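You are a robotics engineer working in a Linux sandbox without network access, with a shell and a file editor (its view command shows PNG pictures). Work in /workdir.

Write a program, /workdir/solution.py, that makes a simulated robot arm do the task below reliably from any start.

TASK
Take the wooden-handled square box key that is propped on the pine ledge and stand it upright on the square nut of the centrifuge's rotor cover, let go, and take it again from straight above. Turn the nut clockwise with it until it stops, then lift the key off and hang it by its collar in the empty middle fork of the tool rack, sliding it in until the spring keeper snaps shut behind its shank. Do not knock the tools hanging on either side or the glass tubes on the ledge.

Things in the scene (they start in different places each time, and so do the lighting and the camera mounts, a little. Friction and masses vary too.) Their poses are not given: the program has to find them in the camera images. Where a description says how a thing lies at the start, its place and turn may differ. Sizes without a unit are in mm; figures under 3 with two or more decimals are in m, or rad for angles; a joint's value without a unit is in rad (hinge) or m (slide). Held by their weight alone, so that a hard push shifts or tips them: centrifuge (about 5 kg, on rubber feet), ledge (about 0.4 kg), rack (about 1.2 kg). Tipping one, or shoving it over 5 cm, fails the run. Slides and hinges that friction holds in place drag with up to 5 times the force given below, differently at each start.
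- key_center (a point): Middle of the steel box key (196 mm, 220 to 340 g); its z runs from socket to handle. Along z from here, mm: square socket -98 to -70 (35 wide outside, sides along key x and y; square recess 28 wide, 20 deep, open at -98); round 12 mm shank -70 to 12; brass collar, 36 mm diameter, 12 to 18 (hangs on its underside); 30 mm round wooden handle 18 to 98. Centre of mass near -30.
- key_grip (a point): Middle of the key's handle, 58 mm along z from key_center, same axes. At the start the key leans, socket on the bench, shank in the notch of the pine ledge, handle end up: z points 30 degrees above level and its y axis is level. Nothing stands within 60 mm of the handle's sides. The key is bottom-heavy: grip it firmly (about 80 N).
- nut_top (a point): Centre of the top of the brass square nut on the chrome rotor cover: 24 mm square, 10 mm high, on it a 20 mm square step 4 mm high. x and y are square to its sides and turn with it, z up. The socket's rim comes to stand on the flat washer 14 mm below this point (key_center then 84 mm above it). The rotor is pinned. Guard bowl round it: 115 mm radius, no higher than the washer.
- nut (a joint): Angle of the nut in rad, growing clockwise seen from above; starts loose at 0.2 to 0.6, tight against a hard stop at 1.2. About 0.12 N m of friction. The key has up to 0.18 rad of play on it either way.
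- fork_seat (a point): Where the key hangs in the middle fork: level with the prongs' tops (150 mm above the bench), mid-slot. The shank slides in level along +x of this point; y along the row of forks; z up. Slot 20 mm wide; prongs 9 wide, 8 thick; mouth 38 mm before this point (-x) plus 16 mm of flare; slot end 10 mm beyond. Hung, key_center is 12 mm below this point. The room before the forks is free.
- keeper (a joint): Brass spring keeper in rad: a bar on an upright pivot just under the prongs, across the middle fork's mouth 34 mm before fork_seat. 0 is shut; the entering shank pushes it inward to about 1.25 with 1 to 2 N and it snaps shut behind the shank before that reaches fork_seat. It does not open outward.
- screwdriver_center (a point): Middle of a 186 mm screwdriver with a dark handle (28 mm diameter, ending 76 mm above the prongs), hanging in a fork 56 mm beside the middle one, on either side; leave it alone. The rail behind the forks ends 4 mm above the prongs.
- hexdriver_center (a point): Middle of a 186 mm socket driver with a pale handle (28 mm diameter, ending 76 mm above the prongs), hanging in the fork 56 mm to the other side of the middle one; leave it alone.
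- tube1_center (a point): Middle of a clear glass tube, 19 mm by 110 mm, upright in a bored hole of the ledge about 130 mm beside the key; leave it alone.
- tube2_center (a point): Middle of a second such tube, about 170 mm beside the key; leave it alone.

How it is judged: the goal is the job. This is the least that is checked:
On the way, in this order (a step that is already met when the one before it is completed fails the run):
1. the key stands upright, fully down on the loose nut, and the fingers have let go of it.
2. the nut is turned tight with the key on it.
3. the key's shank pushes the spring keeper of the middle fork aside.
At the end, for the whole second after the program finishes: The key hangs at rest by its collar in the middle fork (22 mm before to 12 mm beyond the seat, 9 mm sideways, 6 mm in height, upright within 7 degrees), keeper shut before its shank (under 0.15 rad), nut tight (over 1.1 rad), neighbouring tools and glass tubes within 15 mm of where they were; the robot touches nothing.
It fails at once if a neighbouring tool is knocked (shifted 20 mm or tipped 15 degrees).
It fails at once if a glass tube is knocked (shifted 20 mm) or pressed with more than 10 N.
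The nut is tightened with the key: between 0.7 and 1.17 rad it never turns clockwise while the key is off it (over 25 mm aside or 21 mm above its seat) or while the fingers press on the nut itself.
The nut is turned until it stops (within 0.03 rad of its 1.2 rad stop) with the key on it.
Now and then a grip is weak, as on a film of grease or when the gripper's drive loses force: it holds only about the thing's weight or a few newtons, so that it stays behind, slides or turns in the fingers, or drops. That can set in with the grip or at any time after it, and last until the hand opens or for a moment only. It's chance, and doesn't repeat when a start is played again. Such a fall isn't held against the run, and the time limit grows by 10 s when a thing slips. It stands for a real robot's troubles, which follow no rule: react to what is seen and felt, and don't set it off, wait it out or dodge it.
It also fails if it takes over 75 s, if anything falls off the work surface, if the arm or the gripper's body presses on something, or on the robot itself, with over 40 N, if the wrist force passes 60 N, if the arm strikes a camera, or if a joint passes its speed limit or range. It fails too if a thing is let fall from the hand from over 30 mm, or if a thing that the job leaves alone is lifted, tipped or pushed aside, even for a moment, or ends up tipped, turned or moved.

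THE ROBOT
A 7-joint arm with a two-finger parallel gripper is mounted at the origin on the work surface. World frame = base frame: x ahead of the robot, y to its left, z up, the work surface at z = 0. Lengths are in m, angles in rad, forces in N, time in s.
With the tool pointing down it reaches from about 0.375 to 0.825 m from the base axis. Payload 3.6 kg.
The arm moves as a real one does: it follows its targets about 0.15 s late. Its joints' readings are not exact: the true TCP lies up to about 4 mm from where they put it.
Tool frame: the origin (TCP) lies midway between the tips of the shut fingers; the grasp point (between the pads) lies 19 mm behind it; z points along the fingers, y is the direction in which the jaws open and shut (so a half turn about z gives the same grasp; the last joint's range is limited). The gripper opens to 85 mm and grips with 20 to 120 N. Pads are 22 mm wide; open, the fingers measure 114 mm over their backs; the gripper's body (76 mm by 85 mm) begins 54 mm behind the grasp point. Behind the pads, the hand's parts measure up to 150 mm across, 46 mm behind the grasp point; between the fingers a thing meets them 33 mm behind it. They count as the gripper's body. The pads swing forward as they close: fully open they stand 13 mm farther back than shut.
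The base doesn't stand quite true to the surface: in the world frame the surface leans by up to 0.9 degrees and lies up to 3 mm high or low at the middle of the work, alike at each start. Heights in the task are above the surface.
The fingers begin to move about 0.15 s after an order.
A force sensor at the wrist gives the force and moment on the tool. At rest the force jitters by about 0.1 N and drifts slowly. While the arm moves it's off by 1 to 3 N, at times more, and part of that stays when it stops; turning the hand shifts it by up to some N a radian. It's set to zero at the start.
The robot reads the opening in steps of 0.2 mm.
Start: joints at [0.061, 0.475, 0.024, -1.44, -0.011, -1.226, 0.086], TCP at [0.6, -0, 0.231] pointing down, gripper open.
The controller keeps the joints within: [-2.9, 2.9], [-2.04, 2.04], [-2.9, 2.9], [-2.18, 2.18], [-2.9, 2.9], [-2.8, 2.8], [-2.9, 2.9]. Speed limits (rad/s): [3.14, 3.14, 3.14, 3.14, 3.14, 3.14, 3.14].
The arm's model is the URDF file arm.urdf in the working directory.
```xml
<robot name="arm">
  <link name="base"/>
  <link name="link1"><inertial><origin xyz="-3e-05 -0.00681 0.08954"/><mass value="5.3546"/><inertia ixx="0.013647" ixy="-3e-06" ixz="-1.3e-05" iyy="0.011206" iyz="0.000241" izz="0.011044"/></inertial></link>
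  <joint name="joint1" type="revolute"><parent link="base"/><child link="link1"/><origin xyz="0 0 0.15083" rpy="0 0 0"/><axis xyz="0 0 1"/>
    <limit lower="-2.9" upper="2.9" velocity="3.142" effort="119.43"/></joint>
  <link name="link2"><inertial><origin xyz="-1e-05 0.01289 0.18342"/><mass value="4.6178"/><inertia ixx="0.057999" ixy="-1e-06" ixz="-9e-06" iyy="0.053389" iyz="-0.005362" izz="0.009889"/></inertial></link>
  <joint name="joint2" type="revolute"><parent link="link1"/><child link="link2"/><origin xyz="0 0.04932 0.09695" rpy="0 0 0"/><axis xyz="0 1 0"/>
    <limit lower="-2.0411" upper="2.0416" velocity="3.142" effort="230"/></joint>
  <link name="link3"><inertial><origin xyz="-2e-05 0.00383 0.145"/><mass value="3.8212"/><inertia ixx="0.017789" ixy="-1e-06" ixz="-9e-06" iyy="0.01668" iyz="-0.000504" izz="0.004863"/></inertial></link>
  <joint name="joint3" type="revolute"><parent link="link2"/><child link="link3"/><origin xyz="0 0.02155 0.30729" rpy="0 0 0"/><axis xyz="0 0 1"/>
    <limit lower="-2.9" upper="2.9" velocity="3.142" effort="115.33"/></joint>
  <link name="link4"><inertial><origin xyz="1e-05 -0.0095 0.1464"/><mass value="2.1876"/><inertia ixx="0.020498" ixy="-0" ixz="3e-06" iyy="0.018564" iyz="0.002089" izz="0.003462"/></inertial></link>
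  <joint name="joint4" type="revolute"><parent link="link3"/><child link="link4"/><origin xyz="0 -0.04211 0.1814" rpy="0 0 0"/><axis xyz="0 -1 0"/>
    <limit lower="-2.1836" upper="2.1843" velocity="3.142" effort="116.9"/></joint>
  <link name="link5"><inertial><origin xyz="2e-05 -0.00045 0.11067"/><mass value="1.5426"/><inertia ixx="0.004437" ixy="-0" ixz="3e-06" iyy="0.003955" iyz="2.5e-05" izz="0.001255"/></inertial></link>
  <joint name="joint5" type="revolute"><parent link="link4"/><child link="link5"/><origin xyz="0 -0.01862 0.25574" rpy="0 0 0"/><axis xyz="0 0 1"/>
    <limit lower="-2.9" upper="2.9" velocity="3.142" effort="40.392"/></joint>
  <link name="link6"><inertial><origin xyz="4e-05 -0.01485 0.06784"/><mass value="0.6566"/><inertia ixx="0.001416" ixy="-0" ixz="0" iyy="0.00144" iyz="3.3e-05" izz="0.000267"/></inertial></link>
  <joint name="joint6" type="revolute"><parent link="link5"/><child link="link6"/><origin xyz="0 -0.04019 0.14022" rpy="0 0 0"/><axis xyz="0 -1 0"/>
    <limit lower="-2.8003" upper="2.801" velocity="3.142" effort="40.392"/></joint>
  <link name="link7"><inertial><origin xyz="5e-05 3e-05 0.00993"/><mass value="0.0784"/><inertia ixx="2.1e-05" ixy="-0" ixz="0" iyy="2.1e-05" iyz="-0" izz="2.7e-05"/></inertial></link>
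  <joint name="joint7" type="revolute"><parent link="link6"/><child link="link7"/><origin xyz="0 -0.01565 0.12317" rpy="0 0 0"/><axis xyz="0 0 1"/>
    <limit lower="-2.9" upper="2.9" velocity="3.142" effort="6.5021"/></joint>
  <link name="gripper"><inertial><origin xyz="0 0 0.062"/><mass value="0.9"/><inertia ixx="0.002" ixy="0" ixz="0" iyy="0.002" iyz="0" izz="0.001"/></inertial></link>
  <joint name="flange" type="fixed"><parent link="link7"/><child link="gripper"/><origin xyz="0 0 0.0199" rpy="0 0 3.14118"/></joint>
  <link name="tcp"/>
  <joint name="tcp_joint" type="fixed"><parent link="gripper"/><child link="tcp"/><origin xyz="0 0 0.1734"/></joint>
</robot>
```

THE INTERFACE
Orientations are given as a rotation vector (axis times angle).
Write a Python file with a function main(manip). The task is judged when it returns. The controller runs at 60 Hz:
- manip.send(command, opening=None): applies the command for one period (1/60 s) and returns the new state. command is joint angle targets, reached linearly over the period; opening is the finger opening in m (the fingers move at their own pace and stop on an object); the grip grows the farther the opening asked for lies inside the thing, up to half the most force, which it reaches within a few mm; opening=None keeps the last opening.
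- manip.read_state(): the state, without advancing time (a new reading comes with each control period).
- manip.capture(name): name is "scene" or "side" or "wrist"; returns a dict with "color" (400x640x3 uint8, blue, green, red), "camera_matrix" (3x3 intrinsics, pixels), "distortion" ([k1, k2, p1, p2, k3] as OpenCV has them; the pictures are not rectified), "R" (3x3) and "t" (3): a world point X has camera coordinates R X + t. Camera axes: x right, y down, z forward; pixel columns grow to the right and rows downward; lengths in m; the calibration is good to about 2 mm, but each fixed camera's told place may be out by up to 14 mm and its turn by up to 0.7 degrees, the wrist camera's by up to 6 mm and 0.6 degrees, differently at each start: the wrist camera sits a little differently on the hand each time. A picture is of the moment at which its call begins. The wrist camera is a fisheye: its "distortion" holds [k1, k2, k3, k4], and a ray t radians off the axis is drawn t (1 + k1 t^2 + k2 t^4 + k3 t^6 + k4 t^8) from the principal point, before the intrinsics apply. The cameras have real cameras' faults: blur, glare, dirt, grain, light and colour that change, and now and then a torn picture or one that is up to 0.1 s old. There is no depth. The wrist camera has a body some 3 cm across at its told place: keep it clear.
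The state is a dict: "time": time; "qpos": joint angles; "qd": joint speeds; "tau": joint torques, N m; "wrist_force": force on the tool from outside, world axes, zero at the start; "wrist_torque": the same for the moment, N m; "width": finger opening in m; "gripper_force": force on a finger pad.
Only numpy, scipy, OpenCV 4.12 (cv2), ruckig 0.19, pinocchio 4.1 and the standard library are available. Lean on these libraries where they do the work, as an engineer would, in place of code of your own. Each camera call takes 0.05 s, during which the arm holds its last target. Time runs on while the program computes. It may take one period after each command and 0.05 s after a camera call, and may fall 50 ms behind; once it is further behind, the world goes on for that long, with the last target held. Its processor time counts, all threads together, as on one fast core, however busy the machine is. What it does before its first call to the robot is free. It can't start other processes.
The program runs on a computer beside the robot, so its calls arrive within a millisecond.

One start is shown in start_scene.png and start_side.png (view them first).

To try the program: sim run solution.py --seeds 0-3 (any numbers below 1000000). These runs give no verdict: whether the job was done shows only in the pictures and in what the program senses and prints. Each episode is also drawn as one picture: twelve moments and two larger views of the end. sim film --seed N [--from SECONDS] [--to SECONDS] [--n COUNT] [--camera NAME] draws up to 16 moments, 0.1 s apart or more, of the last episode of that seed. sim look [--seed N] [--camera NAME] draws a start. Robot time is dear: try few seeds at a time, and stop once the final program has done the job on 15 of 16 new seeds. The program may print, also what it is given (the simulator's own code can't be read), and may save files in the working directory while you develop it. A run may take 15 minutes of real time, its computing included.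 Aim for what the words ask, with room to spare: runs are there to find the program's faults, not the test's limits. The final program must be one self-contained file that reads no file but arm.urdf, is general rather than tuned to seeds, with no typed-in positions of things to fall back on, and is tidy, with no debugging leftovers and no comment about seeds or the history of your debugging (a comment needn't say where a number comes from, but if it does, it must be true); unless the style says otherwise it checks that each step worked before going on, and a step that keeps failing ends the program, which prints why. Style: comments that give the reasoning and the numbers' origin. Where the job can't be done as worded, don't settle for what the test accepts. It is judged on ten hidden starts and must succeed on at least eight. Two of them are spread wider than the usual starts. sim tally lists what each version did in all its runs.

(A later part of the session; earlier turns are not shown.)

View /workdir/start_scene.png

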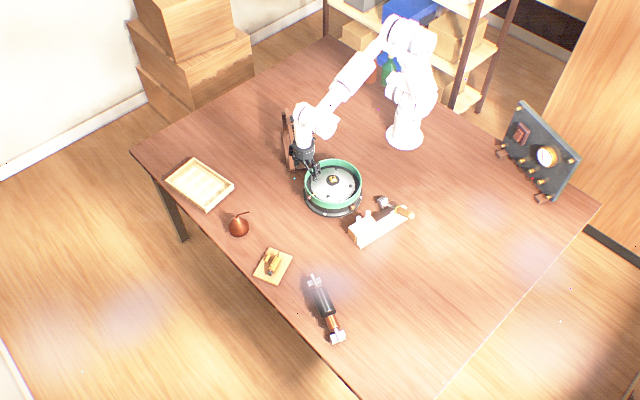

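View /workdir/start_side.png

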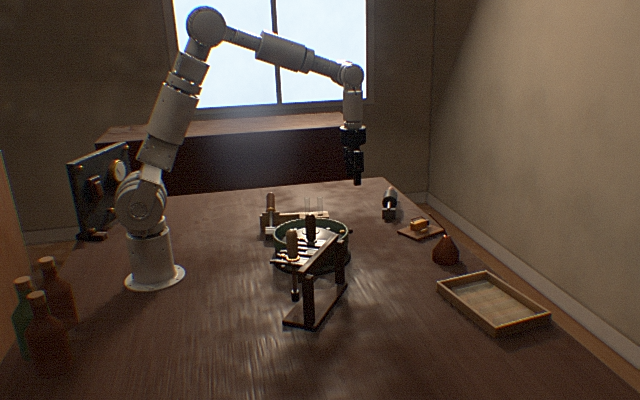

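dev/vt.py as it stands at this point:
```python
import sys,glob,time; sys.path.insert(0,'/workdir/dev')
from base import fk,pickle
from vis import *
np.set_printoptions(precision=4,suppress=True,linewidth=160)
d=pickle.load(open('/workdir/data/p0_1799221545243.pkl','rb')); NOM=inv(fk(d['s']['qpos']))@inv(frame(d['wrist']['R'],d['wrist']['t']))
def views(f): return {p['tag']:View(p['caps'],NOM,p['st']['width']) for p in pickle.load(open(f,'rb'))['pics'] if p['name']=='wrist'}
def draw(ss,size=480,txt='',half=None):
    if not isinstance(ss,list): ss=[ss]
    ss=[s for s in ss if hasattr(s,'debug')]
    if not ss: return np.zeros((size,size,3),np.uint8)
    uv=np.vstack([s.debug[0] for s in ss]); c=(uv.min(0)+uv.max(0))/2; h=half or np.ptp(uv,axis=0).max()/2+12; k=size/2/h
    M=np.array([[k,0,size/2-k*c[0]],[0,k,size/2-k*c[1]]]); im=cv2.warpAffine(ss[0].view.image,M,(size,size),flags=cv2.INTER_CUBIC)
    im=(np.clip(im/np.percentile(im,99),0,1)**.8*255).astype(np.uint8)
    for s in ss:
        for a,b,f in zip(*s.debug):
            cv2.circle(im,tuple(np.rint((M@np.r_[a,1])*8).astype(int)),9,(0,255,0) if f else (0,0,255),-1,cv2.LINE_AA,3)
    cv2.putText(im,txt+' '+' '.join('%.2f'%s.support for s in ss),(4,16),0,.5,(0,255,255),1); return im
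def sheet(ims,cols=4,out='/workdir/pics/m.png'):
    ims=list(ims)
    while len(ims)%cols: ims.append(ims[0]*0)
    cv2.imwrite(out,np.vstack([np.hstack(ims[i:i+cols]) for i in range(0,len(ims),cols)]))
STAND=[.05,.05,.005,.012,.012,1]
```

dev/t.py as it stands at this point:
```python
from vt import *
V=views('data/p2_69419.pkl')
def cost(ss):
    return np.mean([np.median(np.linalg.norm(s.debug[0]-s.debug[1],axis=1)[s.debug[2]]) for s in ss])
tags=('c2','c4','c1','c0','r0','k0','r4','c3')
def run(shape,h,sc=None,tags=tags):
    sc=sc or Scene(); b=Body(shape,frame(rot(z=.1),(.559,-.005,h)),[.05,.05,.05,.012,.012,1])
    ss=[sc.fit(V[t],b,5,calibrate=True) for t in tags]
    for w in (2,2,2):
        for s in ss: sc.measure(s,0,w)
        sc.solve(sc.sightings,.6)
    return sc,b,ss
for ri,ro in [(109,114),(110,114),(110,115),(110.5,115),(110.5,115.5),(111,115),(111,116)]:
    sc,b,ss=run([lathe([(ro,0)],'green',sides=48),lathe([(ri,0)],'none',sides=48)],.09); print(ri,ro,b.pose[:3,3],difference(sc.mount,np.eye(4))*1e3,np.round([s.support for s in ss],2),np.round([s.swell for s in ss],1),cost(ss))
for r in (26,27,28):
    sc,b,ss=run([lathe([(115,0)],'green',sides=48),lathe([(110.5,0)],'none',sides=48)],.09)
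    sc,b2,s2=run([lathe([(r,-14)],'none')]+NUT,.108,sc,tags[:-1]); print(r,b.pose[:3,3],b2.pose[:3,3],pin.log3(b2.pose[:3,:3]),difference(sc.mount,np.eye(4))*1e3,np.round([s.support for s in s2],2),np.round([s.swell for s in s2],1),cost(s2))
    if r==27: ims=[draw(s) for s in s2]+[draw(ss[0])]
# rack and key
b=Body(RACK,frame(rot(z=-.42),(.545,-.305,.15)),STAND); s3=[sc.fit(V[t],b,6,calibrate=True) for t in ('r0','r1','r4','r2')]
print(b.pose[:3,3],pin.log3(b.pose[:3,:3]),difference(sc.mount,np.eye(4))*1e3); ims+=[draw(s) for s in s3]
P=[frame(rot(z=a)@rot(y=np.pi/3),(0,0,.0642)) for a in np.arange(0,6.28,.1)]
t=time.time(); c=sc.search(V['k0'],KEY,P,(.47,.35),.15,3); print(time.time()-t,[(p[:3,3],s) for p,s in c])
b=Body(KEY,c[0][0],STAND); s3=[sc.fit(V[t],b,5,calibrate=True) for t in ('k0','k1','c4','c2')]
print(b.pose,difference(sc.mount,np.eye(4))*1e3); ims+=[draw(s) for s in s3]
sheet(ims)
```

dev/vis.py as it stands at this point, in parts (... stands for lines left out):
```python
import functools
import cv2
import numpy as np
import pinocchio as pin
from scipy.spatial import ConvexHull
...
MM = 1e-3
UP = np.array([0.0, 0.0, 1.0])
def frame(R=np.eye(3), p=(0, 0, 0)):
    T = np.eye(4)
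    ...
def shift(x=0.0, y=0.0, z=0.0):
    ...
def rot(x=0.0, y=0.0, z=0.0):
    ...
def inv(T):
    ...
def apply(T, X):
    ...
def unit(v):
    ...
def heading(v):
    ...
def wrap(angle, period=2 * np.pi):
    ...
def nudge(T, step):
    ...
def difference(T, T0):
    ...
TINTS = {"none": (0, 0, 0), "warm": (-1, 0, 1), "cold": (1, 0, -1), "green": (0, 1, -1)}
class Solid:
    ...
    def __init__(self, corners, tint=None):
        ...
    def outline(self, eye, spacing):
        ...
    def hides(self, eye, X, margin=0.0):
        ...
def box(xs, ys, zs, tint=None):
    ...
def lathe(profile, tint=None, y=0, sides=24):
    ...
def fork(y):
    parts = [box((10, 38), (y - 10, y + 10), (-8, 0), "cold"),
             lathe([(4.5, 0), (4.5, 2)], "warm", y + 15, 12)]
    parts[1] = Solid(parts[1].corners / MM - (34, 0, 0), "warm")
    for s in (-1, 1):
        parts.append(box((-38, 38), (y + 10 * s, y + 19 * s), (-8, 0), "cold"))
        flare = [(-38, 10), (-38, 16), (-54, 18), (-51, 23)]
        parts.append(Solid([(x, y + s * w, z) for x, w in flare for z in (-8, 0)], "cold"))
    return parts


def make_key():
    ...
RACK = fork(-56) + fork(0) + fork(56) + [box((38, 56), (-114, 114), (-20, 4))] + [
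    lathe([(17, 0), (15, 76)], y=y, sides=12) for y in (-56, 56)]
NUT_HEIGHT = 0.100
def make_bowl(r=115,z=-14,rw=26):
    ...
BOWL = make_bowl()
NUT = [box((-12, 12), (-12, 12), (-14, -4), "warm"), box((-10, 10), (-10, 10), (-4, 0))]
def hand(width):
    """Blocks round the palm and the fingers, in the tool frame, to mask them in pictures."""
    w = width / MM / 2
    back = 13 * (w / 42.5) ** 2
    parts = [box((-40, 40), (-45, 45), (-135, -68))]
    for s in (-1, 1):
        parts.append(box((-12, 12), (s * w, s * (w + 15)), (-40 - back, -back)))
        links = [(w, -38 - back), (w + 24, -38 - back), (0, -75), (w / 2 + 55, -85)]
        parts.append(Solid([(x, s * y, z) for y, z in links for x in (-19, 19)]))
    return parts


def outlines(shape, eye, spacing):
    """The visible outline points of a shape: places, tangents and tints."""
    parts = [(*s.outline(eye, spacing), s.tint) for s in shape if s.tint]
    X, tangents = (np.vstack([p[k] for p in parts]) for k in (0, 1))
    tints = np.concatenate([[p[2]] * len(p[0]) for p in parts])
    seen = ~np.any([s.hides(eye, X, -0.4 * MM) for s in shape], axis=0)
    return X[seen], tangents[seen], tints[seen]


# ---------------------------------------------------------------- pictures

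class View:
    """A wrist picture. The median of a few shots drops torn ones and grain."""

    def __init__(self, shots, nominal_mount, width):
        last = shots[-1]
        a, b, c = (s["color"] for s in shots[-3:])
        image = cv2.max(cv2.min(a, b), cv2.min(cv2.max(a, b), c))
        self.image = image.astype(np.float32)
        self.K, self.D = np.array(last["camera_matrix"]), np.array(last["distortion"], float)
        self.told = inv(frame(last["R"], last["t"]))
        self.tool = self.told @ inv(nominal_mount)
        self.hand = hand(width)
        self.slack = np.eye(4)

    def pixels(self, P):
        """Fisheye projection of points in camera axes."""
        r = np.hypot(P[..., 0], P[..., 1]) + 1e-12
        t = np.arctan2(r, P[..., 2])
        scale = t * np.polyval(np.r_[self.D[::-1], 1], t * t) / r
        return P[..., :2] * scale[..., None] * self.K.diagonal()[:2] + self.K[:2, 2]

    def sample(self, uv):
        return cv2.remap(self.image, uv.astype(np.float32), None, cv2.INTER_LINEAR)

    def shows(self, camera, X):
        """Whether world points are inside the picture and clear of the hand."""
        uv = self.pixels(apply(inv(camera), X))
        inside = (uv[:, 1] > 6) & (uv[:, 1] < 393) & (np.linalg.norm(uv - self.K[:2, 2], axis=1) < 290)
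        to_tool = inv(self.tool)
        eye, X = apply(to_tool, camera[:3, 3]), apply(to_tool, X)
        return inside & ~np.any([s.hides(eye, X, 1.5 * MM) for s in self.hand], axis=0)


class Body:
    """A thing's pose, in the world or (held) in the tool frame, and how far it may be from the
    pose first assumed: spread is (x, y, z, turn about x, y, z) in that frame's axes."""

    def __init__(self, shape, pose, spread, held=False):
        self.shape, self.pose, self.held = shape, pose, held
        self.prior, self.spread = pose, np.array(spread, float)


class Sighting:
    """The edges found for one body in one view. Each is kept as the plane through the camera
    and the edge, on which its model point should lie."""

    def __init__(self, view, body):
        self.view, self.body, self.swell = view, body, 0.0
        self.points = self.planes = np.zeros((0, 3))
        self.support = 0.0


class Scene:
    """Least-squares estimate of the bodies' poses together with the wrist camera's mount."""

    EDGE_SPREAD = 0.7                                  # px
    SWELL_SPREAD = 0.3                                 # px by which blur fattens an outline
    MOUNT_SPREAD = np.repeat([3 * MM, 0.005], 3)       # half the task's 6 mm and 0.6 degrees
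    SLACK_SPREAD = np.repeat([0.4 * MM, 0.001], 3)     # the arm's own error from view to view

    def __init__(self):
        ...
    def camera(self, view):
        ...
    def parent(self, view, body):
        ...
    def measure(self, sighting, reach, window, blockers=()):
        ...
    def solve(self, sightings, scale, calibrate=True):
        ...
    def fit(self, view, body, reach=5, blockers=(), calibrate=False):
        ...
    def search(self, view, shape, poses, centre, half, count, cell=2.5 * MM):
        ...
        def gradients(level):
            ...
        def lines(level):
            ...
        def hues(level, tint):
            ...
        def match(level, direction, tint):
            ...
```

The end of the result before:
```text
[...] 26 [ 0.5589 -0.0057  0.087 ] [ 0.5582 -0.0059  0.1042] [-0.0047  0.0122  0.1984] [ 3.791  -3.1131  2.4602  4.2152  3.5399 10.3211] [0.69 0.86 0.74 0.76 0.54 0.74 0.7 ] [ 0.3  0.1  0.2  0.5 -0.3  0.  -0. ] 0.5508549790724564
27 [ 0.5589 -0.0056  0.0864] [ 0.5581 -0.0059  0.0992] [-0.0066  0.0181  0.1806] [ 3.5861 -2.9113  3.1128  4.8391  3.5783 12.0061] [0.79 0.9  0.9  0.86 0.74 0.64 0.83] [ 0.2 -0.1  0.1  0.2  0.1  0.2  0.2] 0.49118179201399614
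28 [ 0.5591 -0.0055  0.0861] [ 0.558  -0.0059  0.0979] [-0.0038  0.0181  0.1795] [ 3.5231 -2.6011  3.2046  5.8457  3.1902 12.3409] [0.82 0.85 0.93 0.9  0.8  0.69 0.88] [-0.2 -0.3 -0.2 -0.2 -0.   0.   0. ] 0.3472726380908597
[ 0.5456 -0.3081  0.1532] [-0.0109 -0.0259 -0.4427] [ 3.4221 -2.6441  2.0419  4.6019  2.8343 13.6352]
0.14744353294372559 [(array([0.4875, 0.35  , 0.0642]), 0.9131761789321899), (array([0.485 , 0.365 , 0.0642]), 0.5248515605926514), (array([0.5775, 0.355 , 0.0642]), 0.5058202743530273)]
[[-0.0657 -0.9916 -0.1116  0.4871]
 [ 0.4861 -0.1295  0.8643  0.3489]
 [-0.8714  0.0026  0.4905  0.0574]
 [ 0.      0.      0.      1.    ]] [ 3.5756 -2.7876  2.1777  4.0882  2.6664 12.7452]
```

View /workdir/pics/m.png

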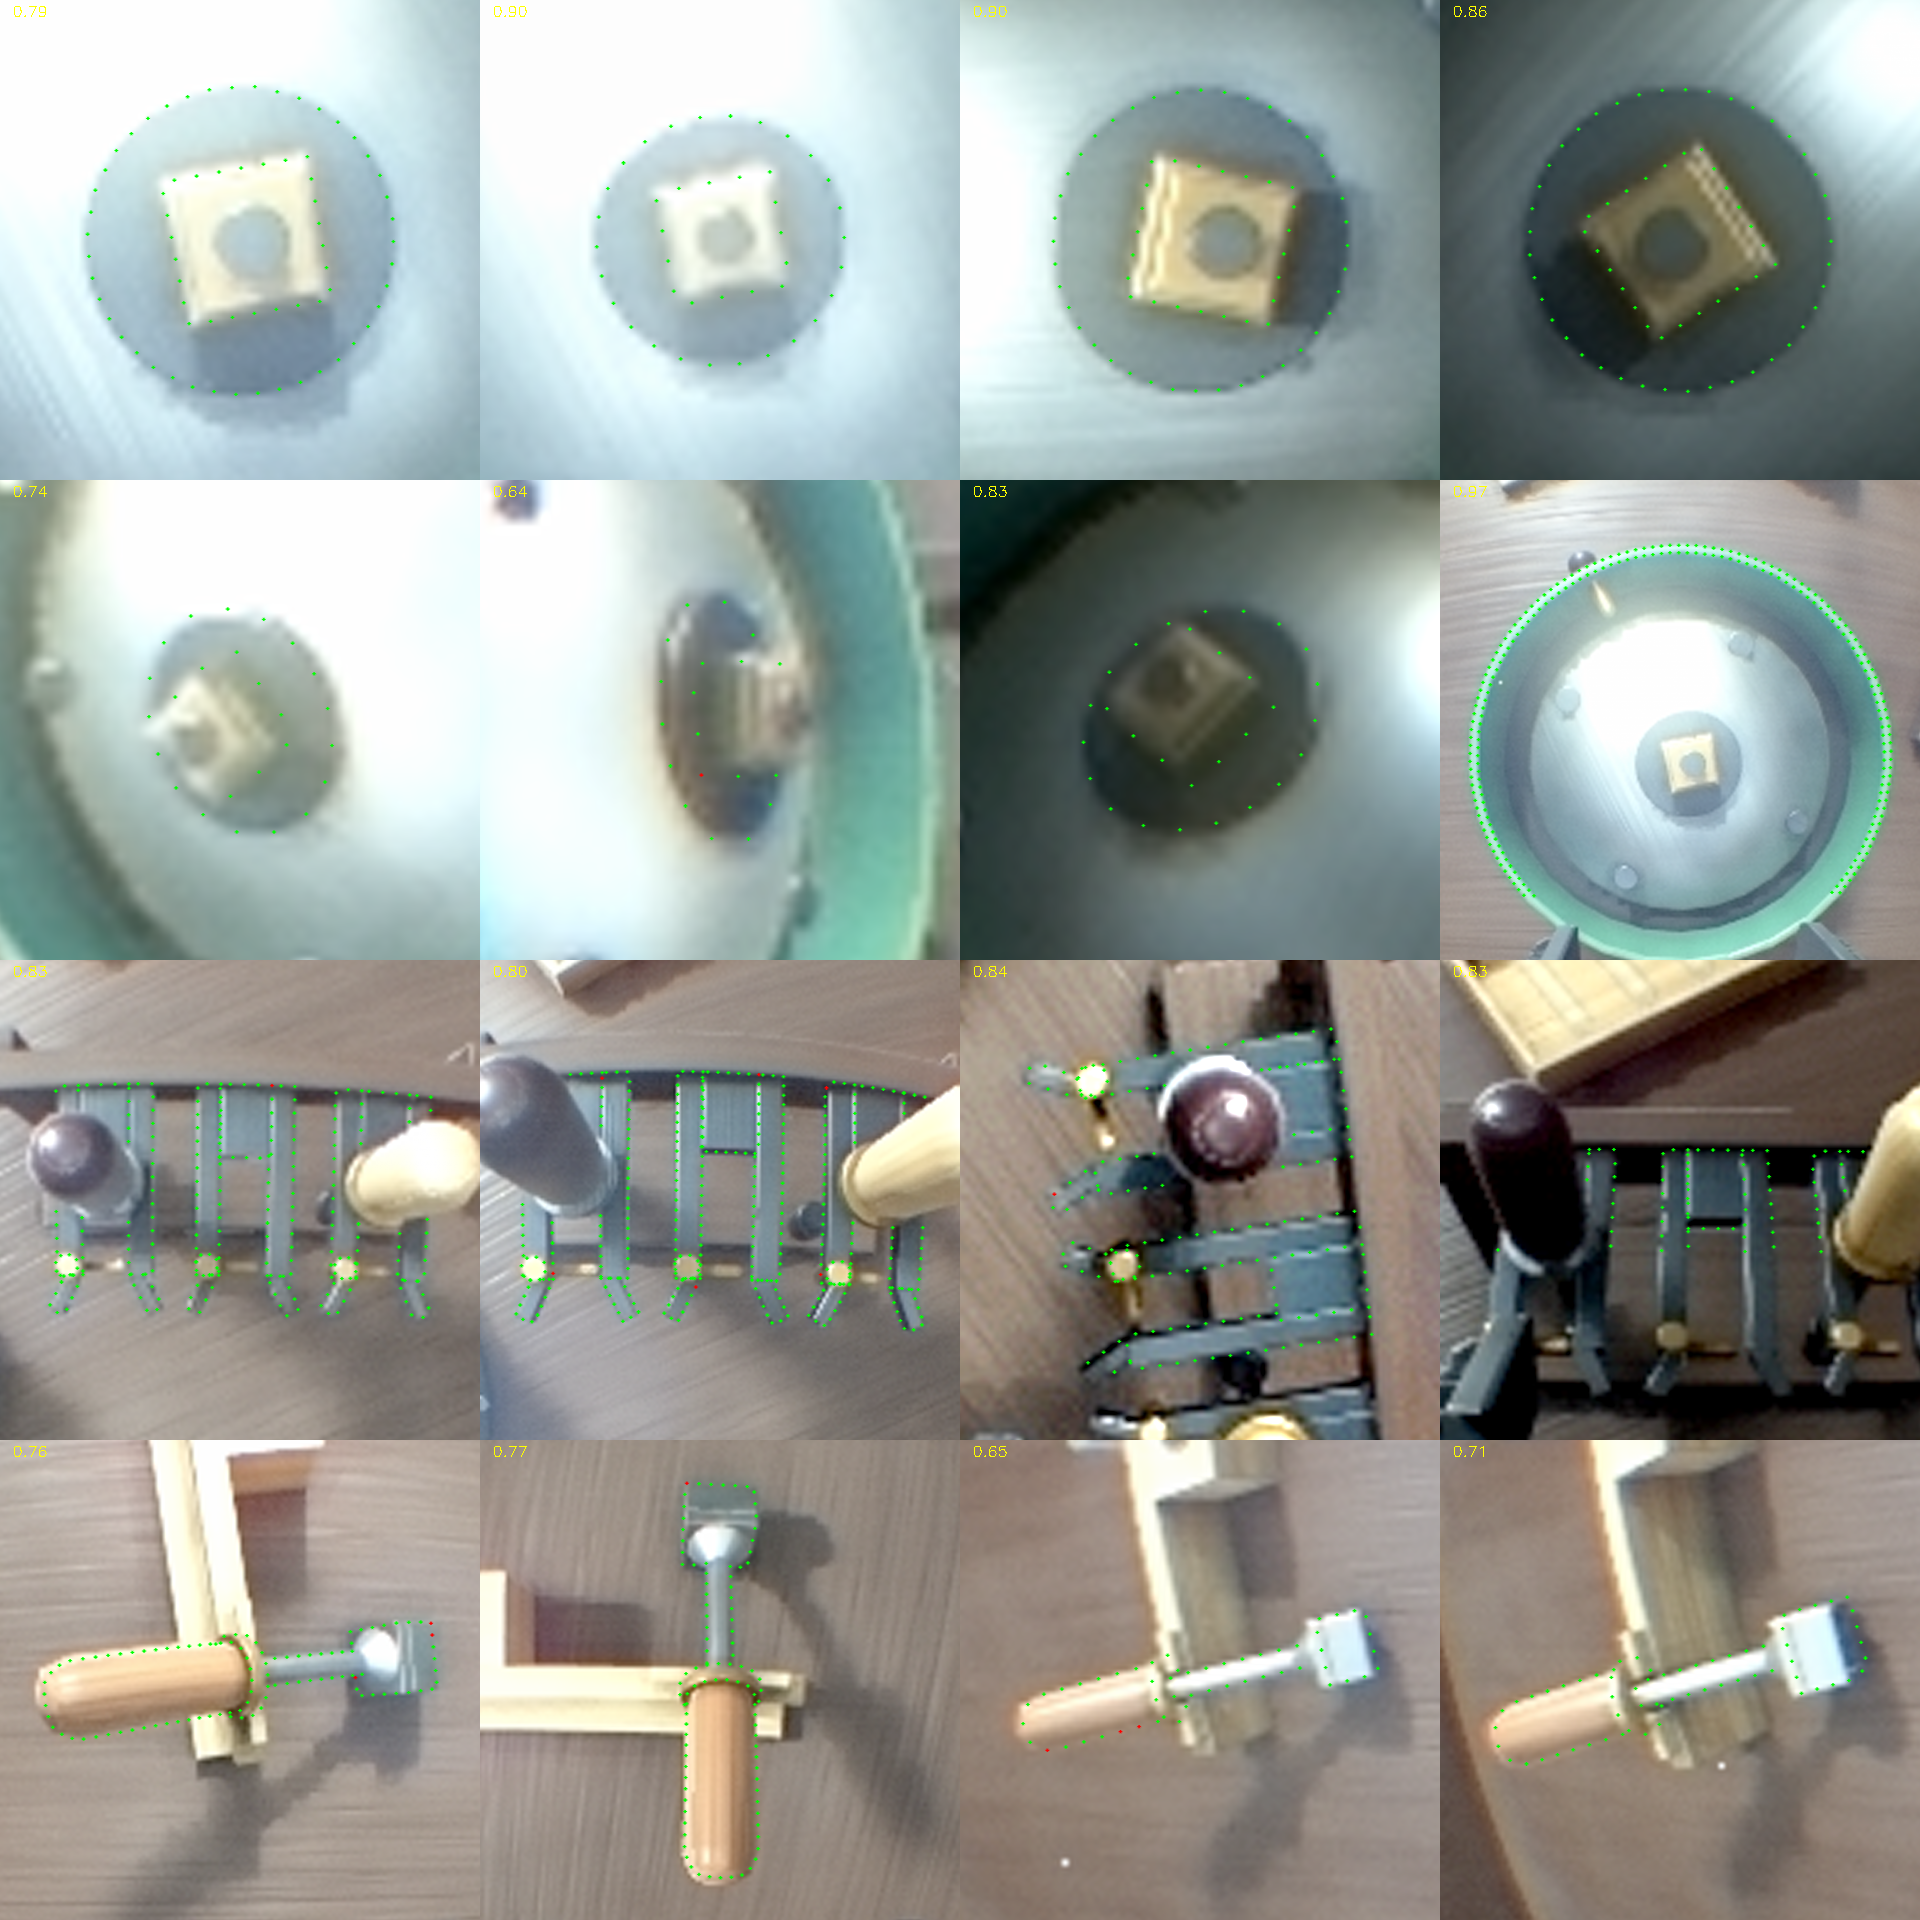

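```bash
cd /workdir; sed -i 's|3 / focal)|2 / focal)|; s/EDGE_SPREAD = 0.7 /EDGE_SPREAD = 0.8 /' dev/vis.py; cat > dev/t.py <<'E'
from vt import *
V=views('data/p2_69419.pkl')
def cost(ss):
    return np.mean([np.median(np.linalg.norm(s.debug[0]-s.debug[1],axis=1)[s.debug[2]]) for s in ss])
tags=('c2','c4','c1','c0','r0','k0','r4','r1')
def run(shape,h,sc=None,tags=tags):
    sc=sc or Scene(); b=Body(shape,frame(rot(z=.18),(.559,-.005,h)),[.05,.05,.05,.012,.012,1])
    ss=[sc.fit(V[t],b,5,calibrate=True) for t in tags]
    for w in (2,2,2):
        for s in ss: sc.measure(s,0,w)
        sc.solve(sc.sightings,.6)
    return sc,b,ss
RIM=[lathe([(114.5,0)],'green',sides=48),lathe([(109.5,0)],'none',sides=48)]
sc,b,ss=run(RIM,.087)
sc,b2,s2=run(NUT,.106,sc); print('nut',b.pose[:3,3],b2.pose[:3,3],np.round([s.swell for s in s2],1),cost(s2)); ims=[draw(s,half=20) for s in s2]
for r,h in [(27,2),(27,4),(27,6),(28,2),(28,4),(28,6),(27.5,8)]:
    sc,b,ss=run(RIM,.087)
    sc,b2,s2=run([lathe([(r,0),(r,-h)],'none')],.088,sc); print(r,h,b.pose[:3,3],b2.pose[:3,3],np.round([s.swell for s in s2],1),cost(s2))
for r in (84,86,88,90,92,94):
    sc,b,ss=run(RIM,.087)
    sc,b2,s2=run([lathe([(r,0)],'none',sides=48)],.087-(r-76)*.0024,sc,tags[:4]+('r4',)); print(r,b.pose[:3,3],b2.pose[:3,3],np.round([s.swell for s in s2],1),cost(s2))
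sheet(ims)
ims=[]
for f in sorted(glob.glob('data/s_*')):
    V=views(f); sc=Scene()
    t=time.time(); c=sc.search(V['rack'],RACK,[frame(rot(z=a),(0,0,.15)) for a in np.arange(-1.6,.5,.06)],(.55,-.33),.2,3); t1=time.time()-t
    b=Body(RACK,c[0][0],STAND); s=sc.fit(V['rack'],b,3); ims.append(draw(s,320,f[7:12]))
    print(f,'rack',b.pose[:3,3],round(heading(b.pose[:3,0]),2),np.round([s for p,s in c],2),round(t1,2),round(time.time()-t-t1,3))
    c=sc.search(V['rack'],RIM,[shift(z=.088)],(.55,0),.2,2); b=Body(RIM,c[0][0],STAND); s=sc.fit(V['rack'],b,3);print('   bowl',b.pose[:3,3],np.round([s for p,s in c],2),s.support)
    P=[frame(rot(z=a)@rot(y=np.pi/3),(0,0,.0642)) for a in np.arange(0,6.28,.1)]
    t=time.time(); c=sc.search(V['key'],KEY,P,(.5,.33),.2,3); t1=time.time()-t
    b=Body(KEY,c[0][0],STAND); s=sc.fit(V['key'],b,3); ims.append(draw(s,320))
    print('   key',b.pose[:3,3],round(heading(b.pose[:3,2]),2),np.round([s for p,s in c],2),round(t1,2))
sheet(ims,6,'pics/m2.png')
E
export OMP_NUM_THREADS=1; python3 dev/t.py
```

View /workdir/pics/m2.png

```text
nut [ 0.5596 -0.0049  0.0902] [ 0.5589 -0.0057  0.1051] [-0.4 -0.2 -0.3 -0.3 -0.2 -0.1  0.   0.1] 0.5065863237686996
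27 2 [ 0.5596 -0.0051  0.0902] [ 0.5577 -0.0061  0.0898] [ 0.2 -0.   0.2  0.3  0.   0.1  0.1 -0. ] 0.31408230365995227
27 4 [ 0.5596 -0.0051  0.0902] [ 0.5578 -0.0061  0.0906] [ 0.1 -0.1  0.2  0.2 -0.1 -0.   0.  -0.2] 0.24411232489411855
27 6 [ 0.5592 -0.0055  0.0899] [ 0.5579 -0.006   0.0917] [ 0.  -0.1  0.   0.1 -0.2 -0.2 -0.1 -0.3] 0.24091220192560414
28 2 [ 0.5596 -0.0051  0.0901] [ 0.5576 -0.0061  0.0892] [-0.4 -0.4 -0.3 -0.3 -0.2 -0.  -0.1 -0.2] 0.39493608706731037
28 4 [ 0.5596 -0.005   0.0901] [ 0.5577 -0.0061  0.0899] [-0.4 -0.4 -0.4 -0.4 -0.2 -0.2 -0.2 -0.4] 0.4899118063522192
28 6 [ 0.5591 -0.0055  0.0897] [ 0.5579 -0.006   0.0913] [-0.6 -0.4 -0.5 -0.5 -0.4 -0.3 -0.3 -0.6] 0.6480794073883777
27.5 8 [ 0.5596 -0.005   0.0902] [ 0.5579 -0.0059  0.0919] [-0.3 -0.3 -0.3 -0.2 -0.4 -0.3 -0.3 -0.5] 0.5713628746472071
84 [ 0.5593 -0.0056  0.0904] [ 0.5585 -0.0054  0.0729] [ 0.6  1.   0.6  0.6 -0.3] 0.8669650543315651
86 [ 0.5598 -0.0054  0.0909] [ 0.5584 -0.0056  0.0689] [ 0.4  0.6  0.4  0.4 -0.1] 0.627283366012577
88 [ 0.5595 -0.0053  0.0905] [ 0.5577 -0.0065  0.064 ] [0.4 0.3 0.4 0.4 0.2] 0.4329414781104428
90 [ 0.5591 -0.0055  0.0898] [ 0.5572 -0.0062  0.0614] [-0.1 -0.2 -0.1 -0.1 -0.2] 0.19298991411557054
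92 [ 0.5594 -0.0048  0.0898] [ 0.5568 -0.006   0.0583] [-0.5 -0.6 -0.5 -0.5 -0.6] 0.6001863943293505
94 [ 0.5592 -0.0052  0.0895] [ 0.5566 -0.0072  0.0529] [-0.3 -0.8 -0.4 -0.4  0.1] 0.6351826395712477
data/s_69424.pkl rack [ 0.52   -0.315   0.1523] -0.65 [0.74 0.45 0.44] 0.16 0.025
   bowl [0.5665 0.0234 0.087 ] [1.16 0.89] 0.7727517128680863
   key [0.4601 0.273  0.0622] 2.17 [0.91 0.63 0.61] 0.16
data/s_69446.pkl rack [ 0.5038 -0.2756  0.158 ] -0.63 [0.72 0.43 0.43] 0.16 0.026
   bowl [0.596  0.0681 0.0914] [1.15 0.77] 0.7555673217480243
   key [0.4522 0.3846 0.0677] 0.95 [0.97 0.74 0.65] 0.16
data/s_69530.pkl rack [ 0.4702 -0.3601  0.1572] -0.39 [0.7  0.46 0.43] 0.16 0.025
   bowl [ 0.4965 -0.0487  0.0929] [0.78 0.62] 0.8247343897837632
   key [0.4195 0.2811 0.0635] 1.19 [0.95 0.63 0.56] 0.17
data/s_69542.pkl rack [ 0.421  -0.267   0.1591] -0.48 [0.31 0.28 0.27] 0.17 0.021
   bowl [0.5687 0.1064 0.0947] [0.96 0.76] 0.7776837074139135
   key [0.52   0.1546 0.0621] 0.81 [0.61 0.58 0.56] 0.17
data/s_69556.pkl rack [ 0.3911 -0.4177  0.1611] -0.35 [0.44 0.37 0.35] 0.17 0.024
   bowl [ 0.4546 -0.0331  0.089 ] [0.61 0.41] 0.824141642358286
   key [0.3561 0.3947 0.0642] 1.27 [0.8  0.53 0.51] 0.16
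data/s_69588.pkl rack [ 0.5146 -0.4529  0.1613] -0.46 [0.5  0.32 0.3 ] 0.16 0.023
   bowl [ 0.6589 -0.0653  0.0895] [1.19 0.94] 0.7379823302042737
   key [0.4779 0.2295 0.0611] 1.47 [0.86 0.61 0.61] 0.16
data/s_69589.pkl rack [ 0.5264 -0.4065  0.1597] -0.52 [0.53 0.4  0.32] 0.16 0.025
   bowl [ 0.6623 -0.0291  0.087 ] [1.19 0.92] 0.9017137753706155
   key [0.4387 0.307  0.062 ] 1.06 [0.88 0.75 0.65] 0.17
data/s_69602.pkl rack [ 0.5798 -0.4057  0.156 ] -0.75 [0.63 0.46 0.37] 0.16 0.024
   bowl [ 0.5587 -0.061   0.0933] [1.1  0.79] 0.7268513682439034
   key [0.4786 0.4208 0.0648] 1.26 [0.73 0.62 0.55] 0.16
data/s_69611.pkl rack [ 0.4532 -0.3474  0.1576] -0.63 [0.67 0.41 0.35] 0.17 0.027
   bowl [0.6197 0.0603 0.0862] [1.18 0.97] 0.7671787756044505
   key [0.6549 0.133  0.0662] 2.78 [0.68 0.55 0.54] 0.16
data/s_69646.pkl rack [ 0.5677 -0.3989  0.1566] -0.61 [0.57 0.34 0.31] 0.17 0.024
   bowl [0.5664 0.0713 0.0877] [1.06 0.64] 0.7628170996849634
   key [0.594  0.1524 0.0662] 2.9 [0.6  0.6  0.59] 0.17
data/s_69699.pkl rack [ 0.5983 -0.3634  0.1587] -0.46 [0.67 0.47 0.37] 0.17 0.026
   bowl [ 0.6131 -0.0581  0.086 ] [1.15 0.88] 0.7194257631448013
   key [0.5379 0.255  0.0661] 0.93 [0.94 0.67 0.57] 0.17
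data/s_69700.pkl rack [ 0.4855 -0.2529  0.1566] -0.65 [0.75 0.48 0.42] 0.17 0.026
   bowl [0.5054 0.0181 0.0903] [0.74 0.65] 0.7461372730903971
   key [0.3971 0.3121 0.0655] 1.41 [0.87 0.65 0.59] 0.17
```

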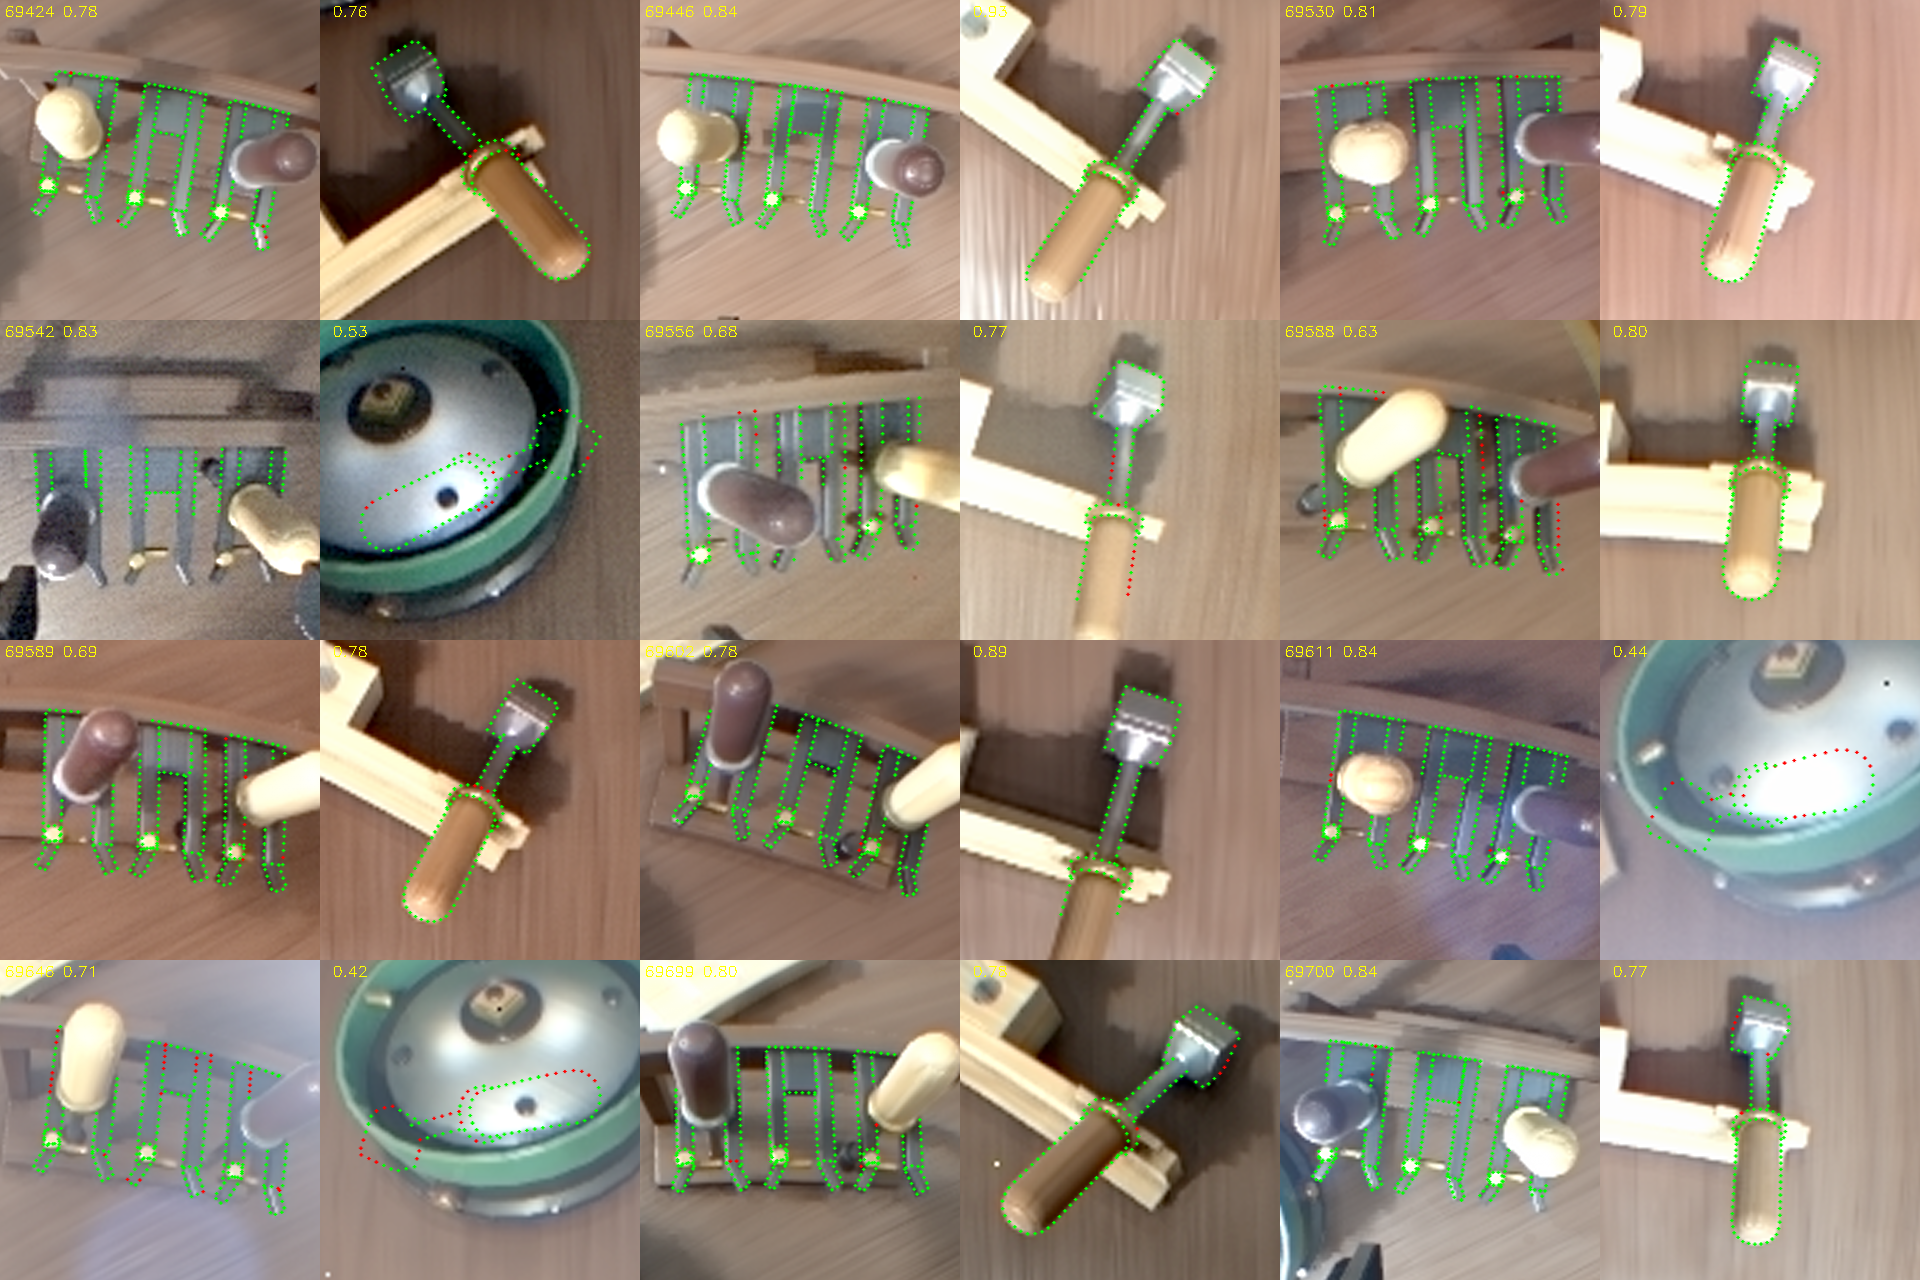

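```bash
cd /workdir; python3 - <<'E'
s=open('dev/vis.py').read()
a=s.index("    parts = [box((-40, 40), (-45, 45)"); b=s.index("    return parts\n\n\ndef outlines")
s=s[:a]+'''    parts = [Solid([(x * i, y * j, z) for x, y, z in ((15, 35, -80), (36, 42, -112), (36, 42, -135))
                    for i in (-1, 1) for j in (-1, 1)])]
    for s in (-1, 1):
        parts.append(box((-11, 11), (s * w, s * (w + 10)), (-40 - back, -back)))
        links = [(w, -38 - back), (w + 28, -45 - back), (5, -105), (w / 2 + 50, -95)]
        parts.append(Solid([(x, s * y, z) for y, z in links for x in (-19, 19)]))
'''+s[b:]
open('dev/vis.py','w').write(s)
E
cat > dev/t.py <<'E'
from vt import *
ims=[]
for f,t in [('data/p2_69419.pkl','c2'),('data/s_69611.pkl','key')]:
    v=views(f)[t]; im=v.image.astype(np.uint8)
    to=inv(NOM)
    for s in v.hand:
        X,_=s.outline(NOM[:3,3],.01)
        for p in v.pixels(apply(to,X)): cv2.circle(im,tuple(np.rint(p).astype(int)),1,(0,255,0),-1)
    ims.append(cv2.resize(im,None,fx=1.5,fy=1.5))
sheet(ims,2)
L=pickle.load(open('data/p2_69419.pkl','rb'))['log']
t=np.array([l['time'] for l in L]); q=np.array([l['qpos'] for l in L]); c=np.array([l['cmd'] for l in L])
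from scipy import signal,optimize
tt=np.arange(t[0],t[-1],1/240)
for j in (0,1,3,5,6):
    u=np.interp(tt,t,c[:,j])-c[0,j]
    def res(p):
        y=signal.lfilter(*signal.bilinear([p[1]**2],[1,2*p[2]*p[1],p[1]**2],240),u); return np.interp(t-p[0],tt,y)+c[0,j]-q[:,j]
    r=optimize.least_squares(res,[.05,15,.7]); print(j,r.x,np.std(r.fun))
for l in L[86:122:2]: print(round(l['time'],2),(fk(l['qpos'])[:3,3]-fk(l['cmd'])[:3,3])*1000,abs(l['qd']).max())
E
export OMP_NUM_THREADS=1; python3 dev/t.py
```

View /workdir/pics/m.png

```text
0 [ 0.0116 10.6775  0.678 ] 0.0026060334793717175
1 [  0.0705 516.2071  20.8023] 0.0020305972382461427
3 [ -0.083  148.8301  19.2905] 0.029829054094195433
5 [ 0.0542 89.9746  4.1155] 0.001628314011301852
6 [ 0.028  17.4981  1.0088] 0.0016554543797884524
1.45 [-0.9061  3.772  -2.1349] 0.12853426005846022
1.48 [-1.4824  2.1439 -1.732 ] 0.08919480476371318
1.52 [-1.6986  1.0683 -1.3726] 0.059312496754211214
1.55 [-1.5047  0.6879 -1.105 ] 0.04344692991901011
1.58 [-0.9177  0.9799 -0.9263] 0.05675385064333602
1.62 [-0.1864  1.2815 -0.7865] 0.027045343422235225
1.65 [ 0.2891  1.4458 -0.5394] 0.015403911488335103
1.68 [ 0.4602  1.57   -0.4462] 0.0076567958973412405
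1.72 [ 0.5144  1.5703 -0.3388] 0.00855508854375938
1.75 [ 0.5403  1.4752 -0.2624] 0.006926525707741264
1.78 [ 0.5259  1.3375 -0.1915] 0.008921262558030624
1.82 [ 0.463   1.1379 -0.124 ] 0.008917596985892296
1.85 [ 0.3568  0.919  -0.0713] 0.011463113634445193
1.88 [ 0.2178  0.6281 -0.0159] 0.012424656692855675
1.92 [0.0458 0.308  0.0134] 0.019865467065359257
1.95 [-0.1089  0.0253  0.0651] 0.007454938894336188
1.98 [-0.101   0.0119  0.0983] 0.003931107189498804
2.27 [-0.1204 -0.2075  0.219 ] 0.0035844235466736757
```

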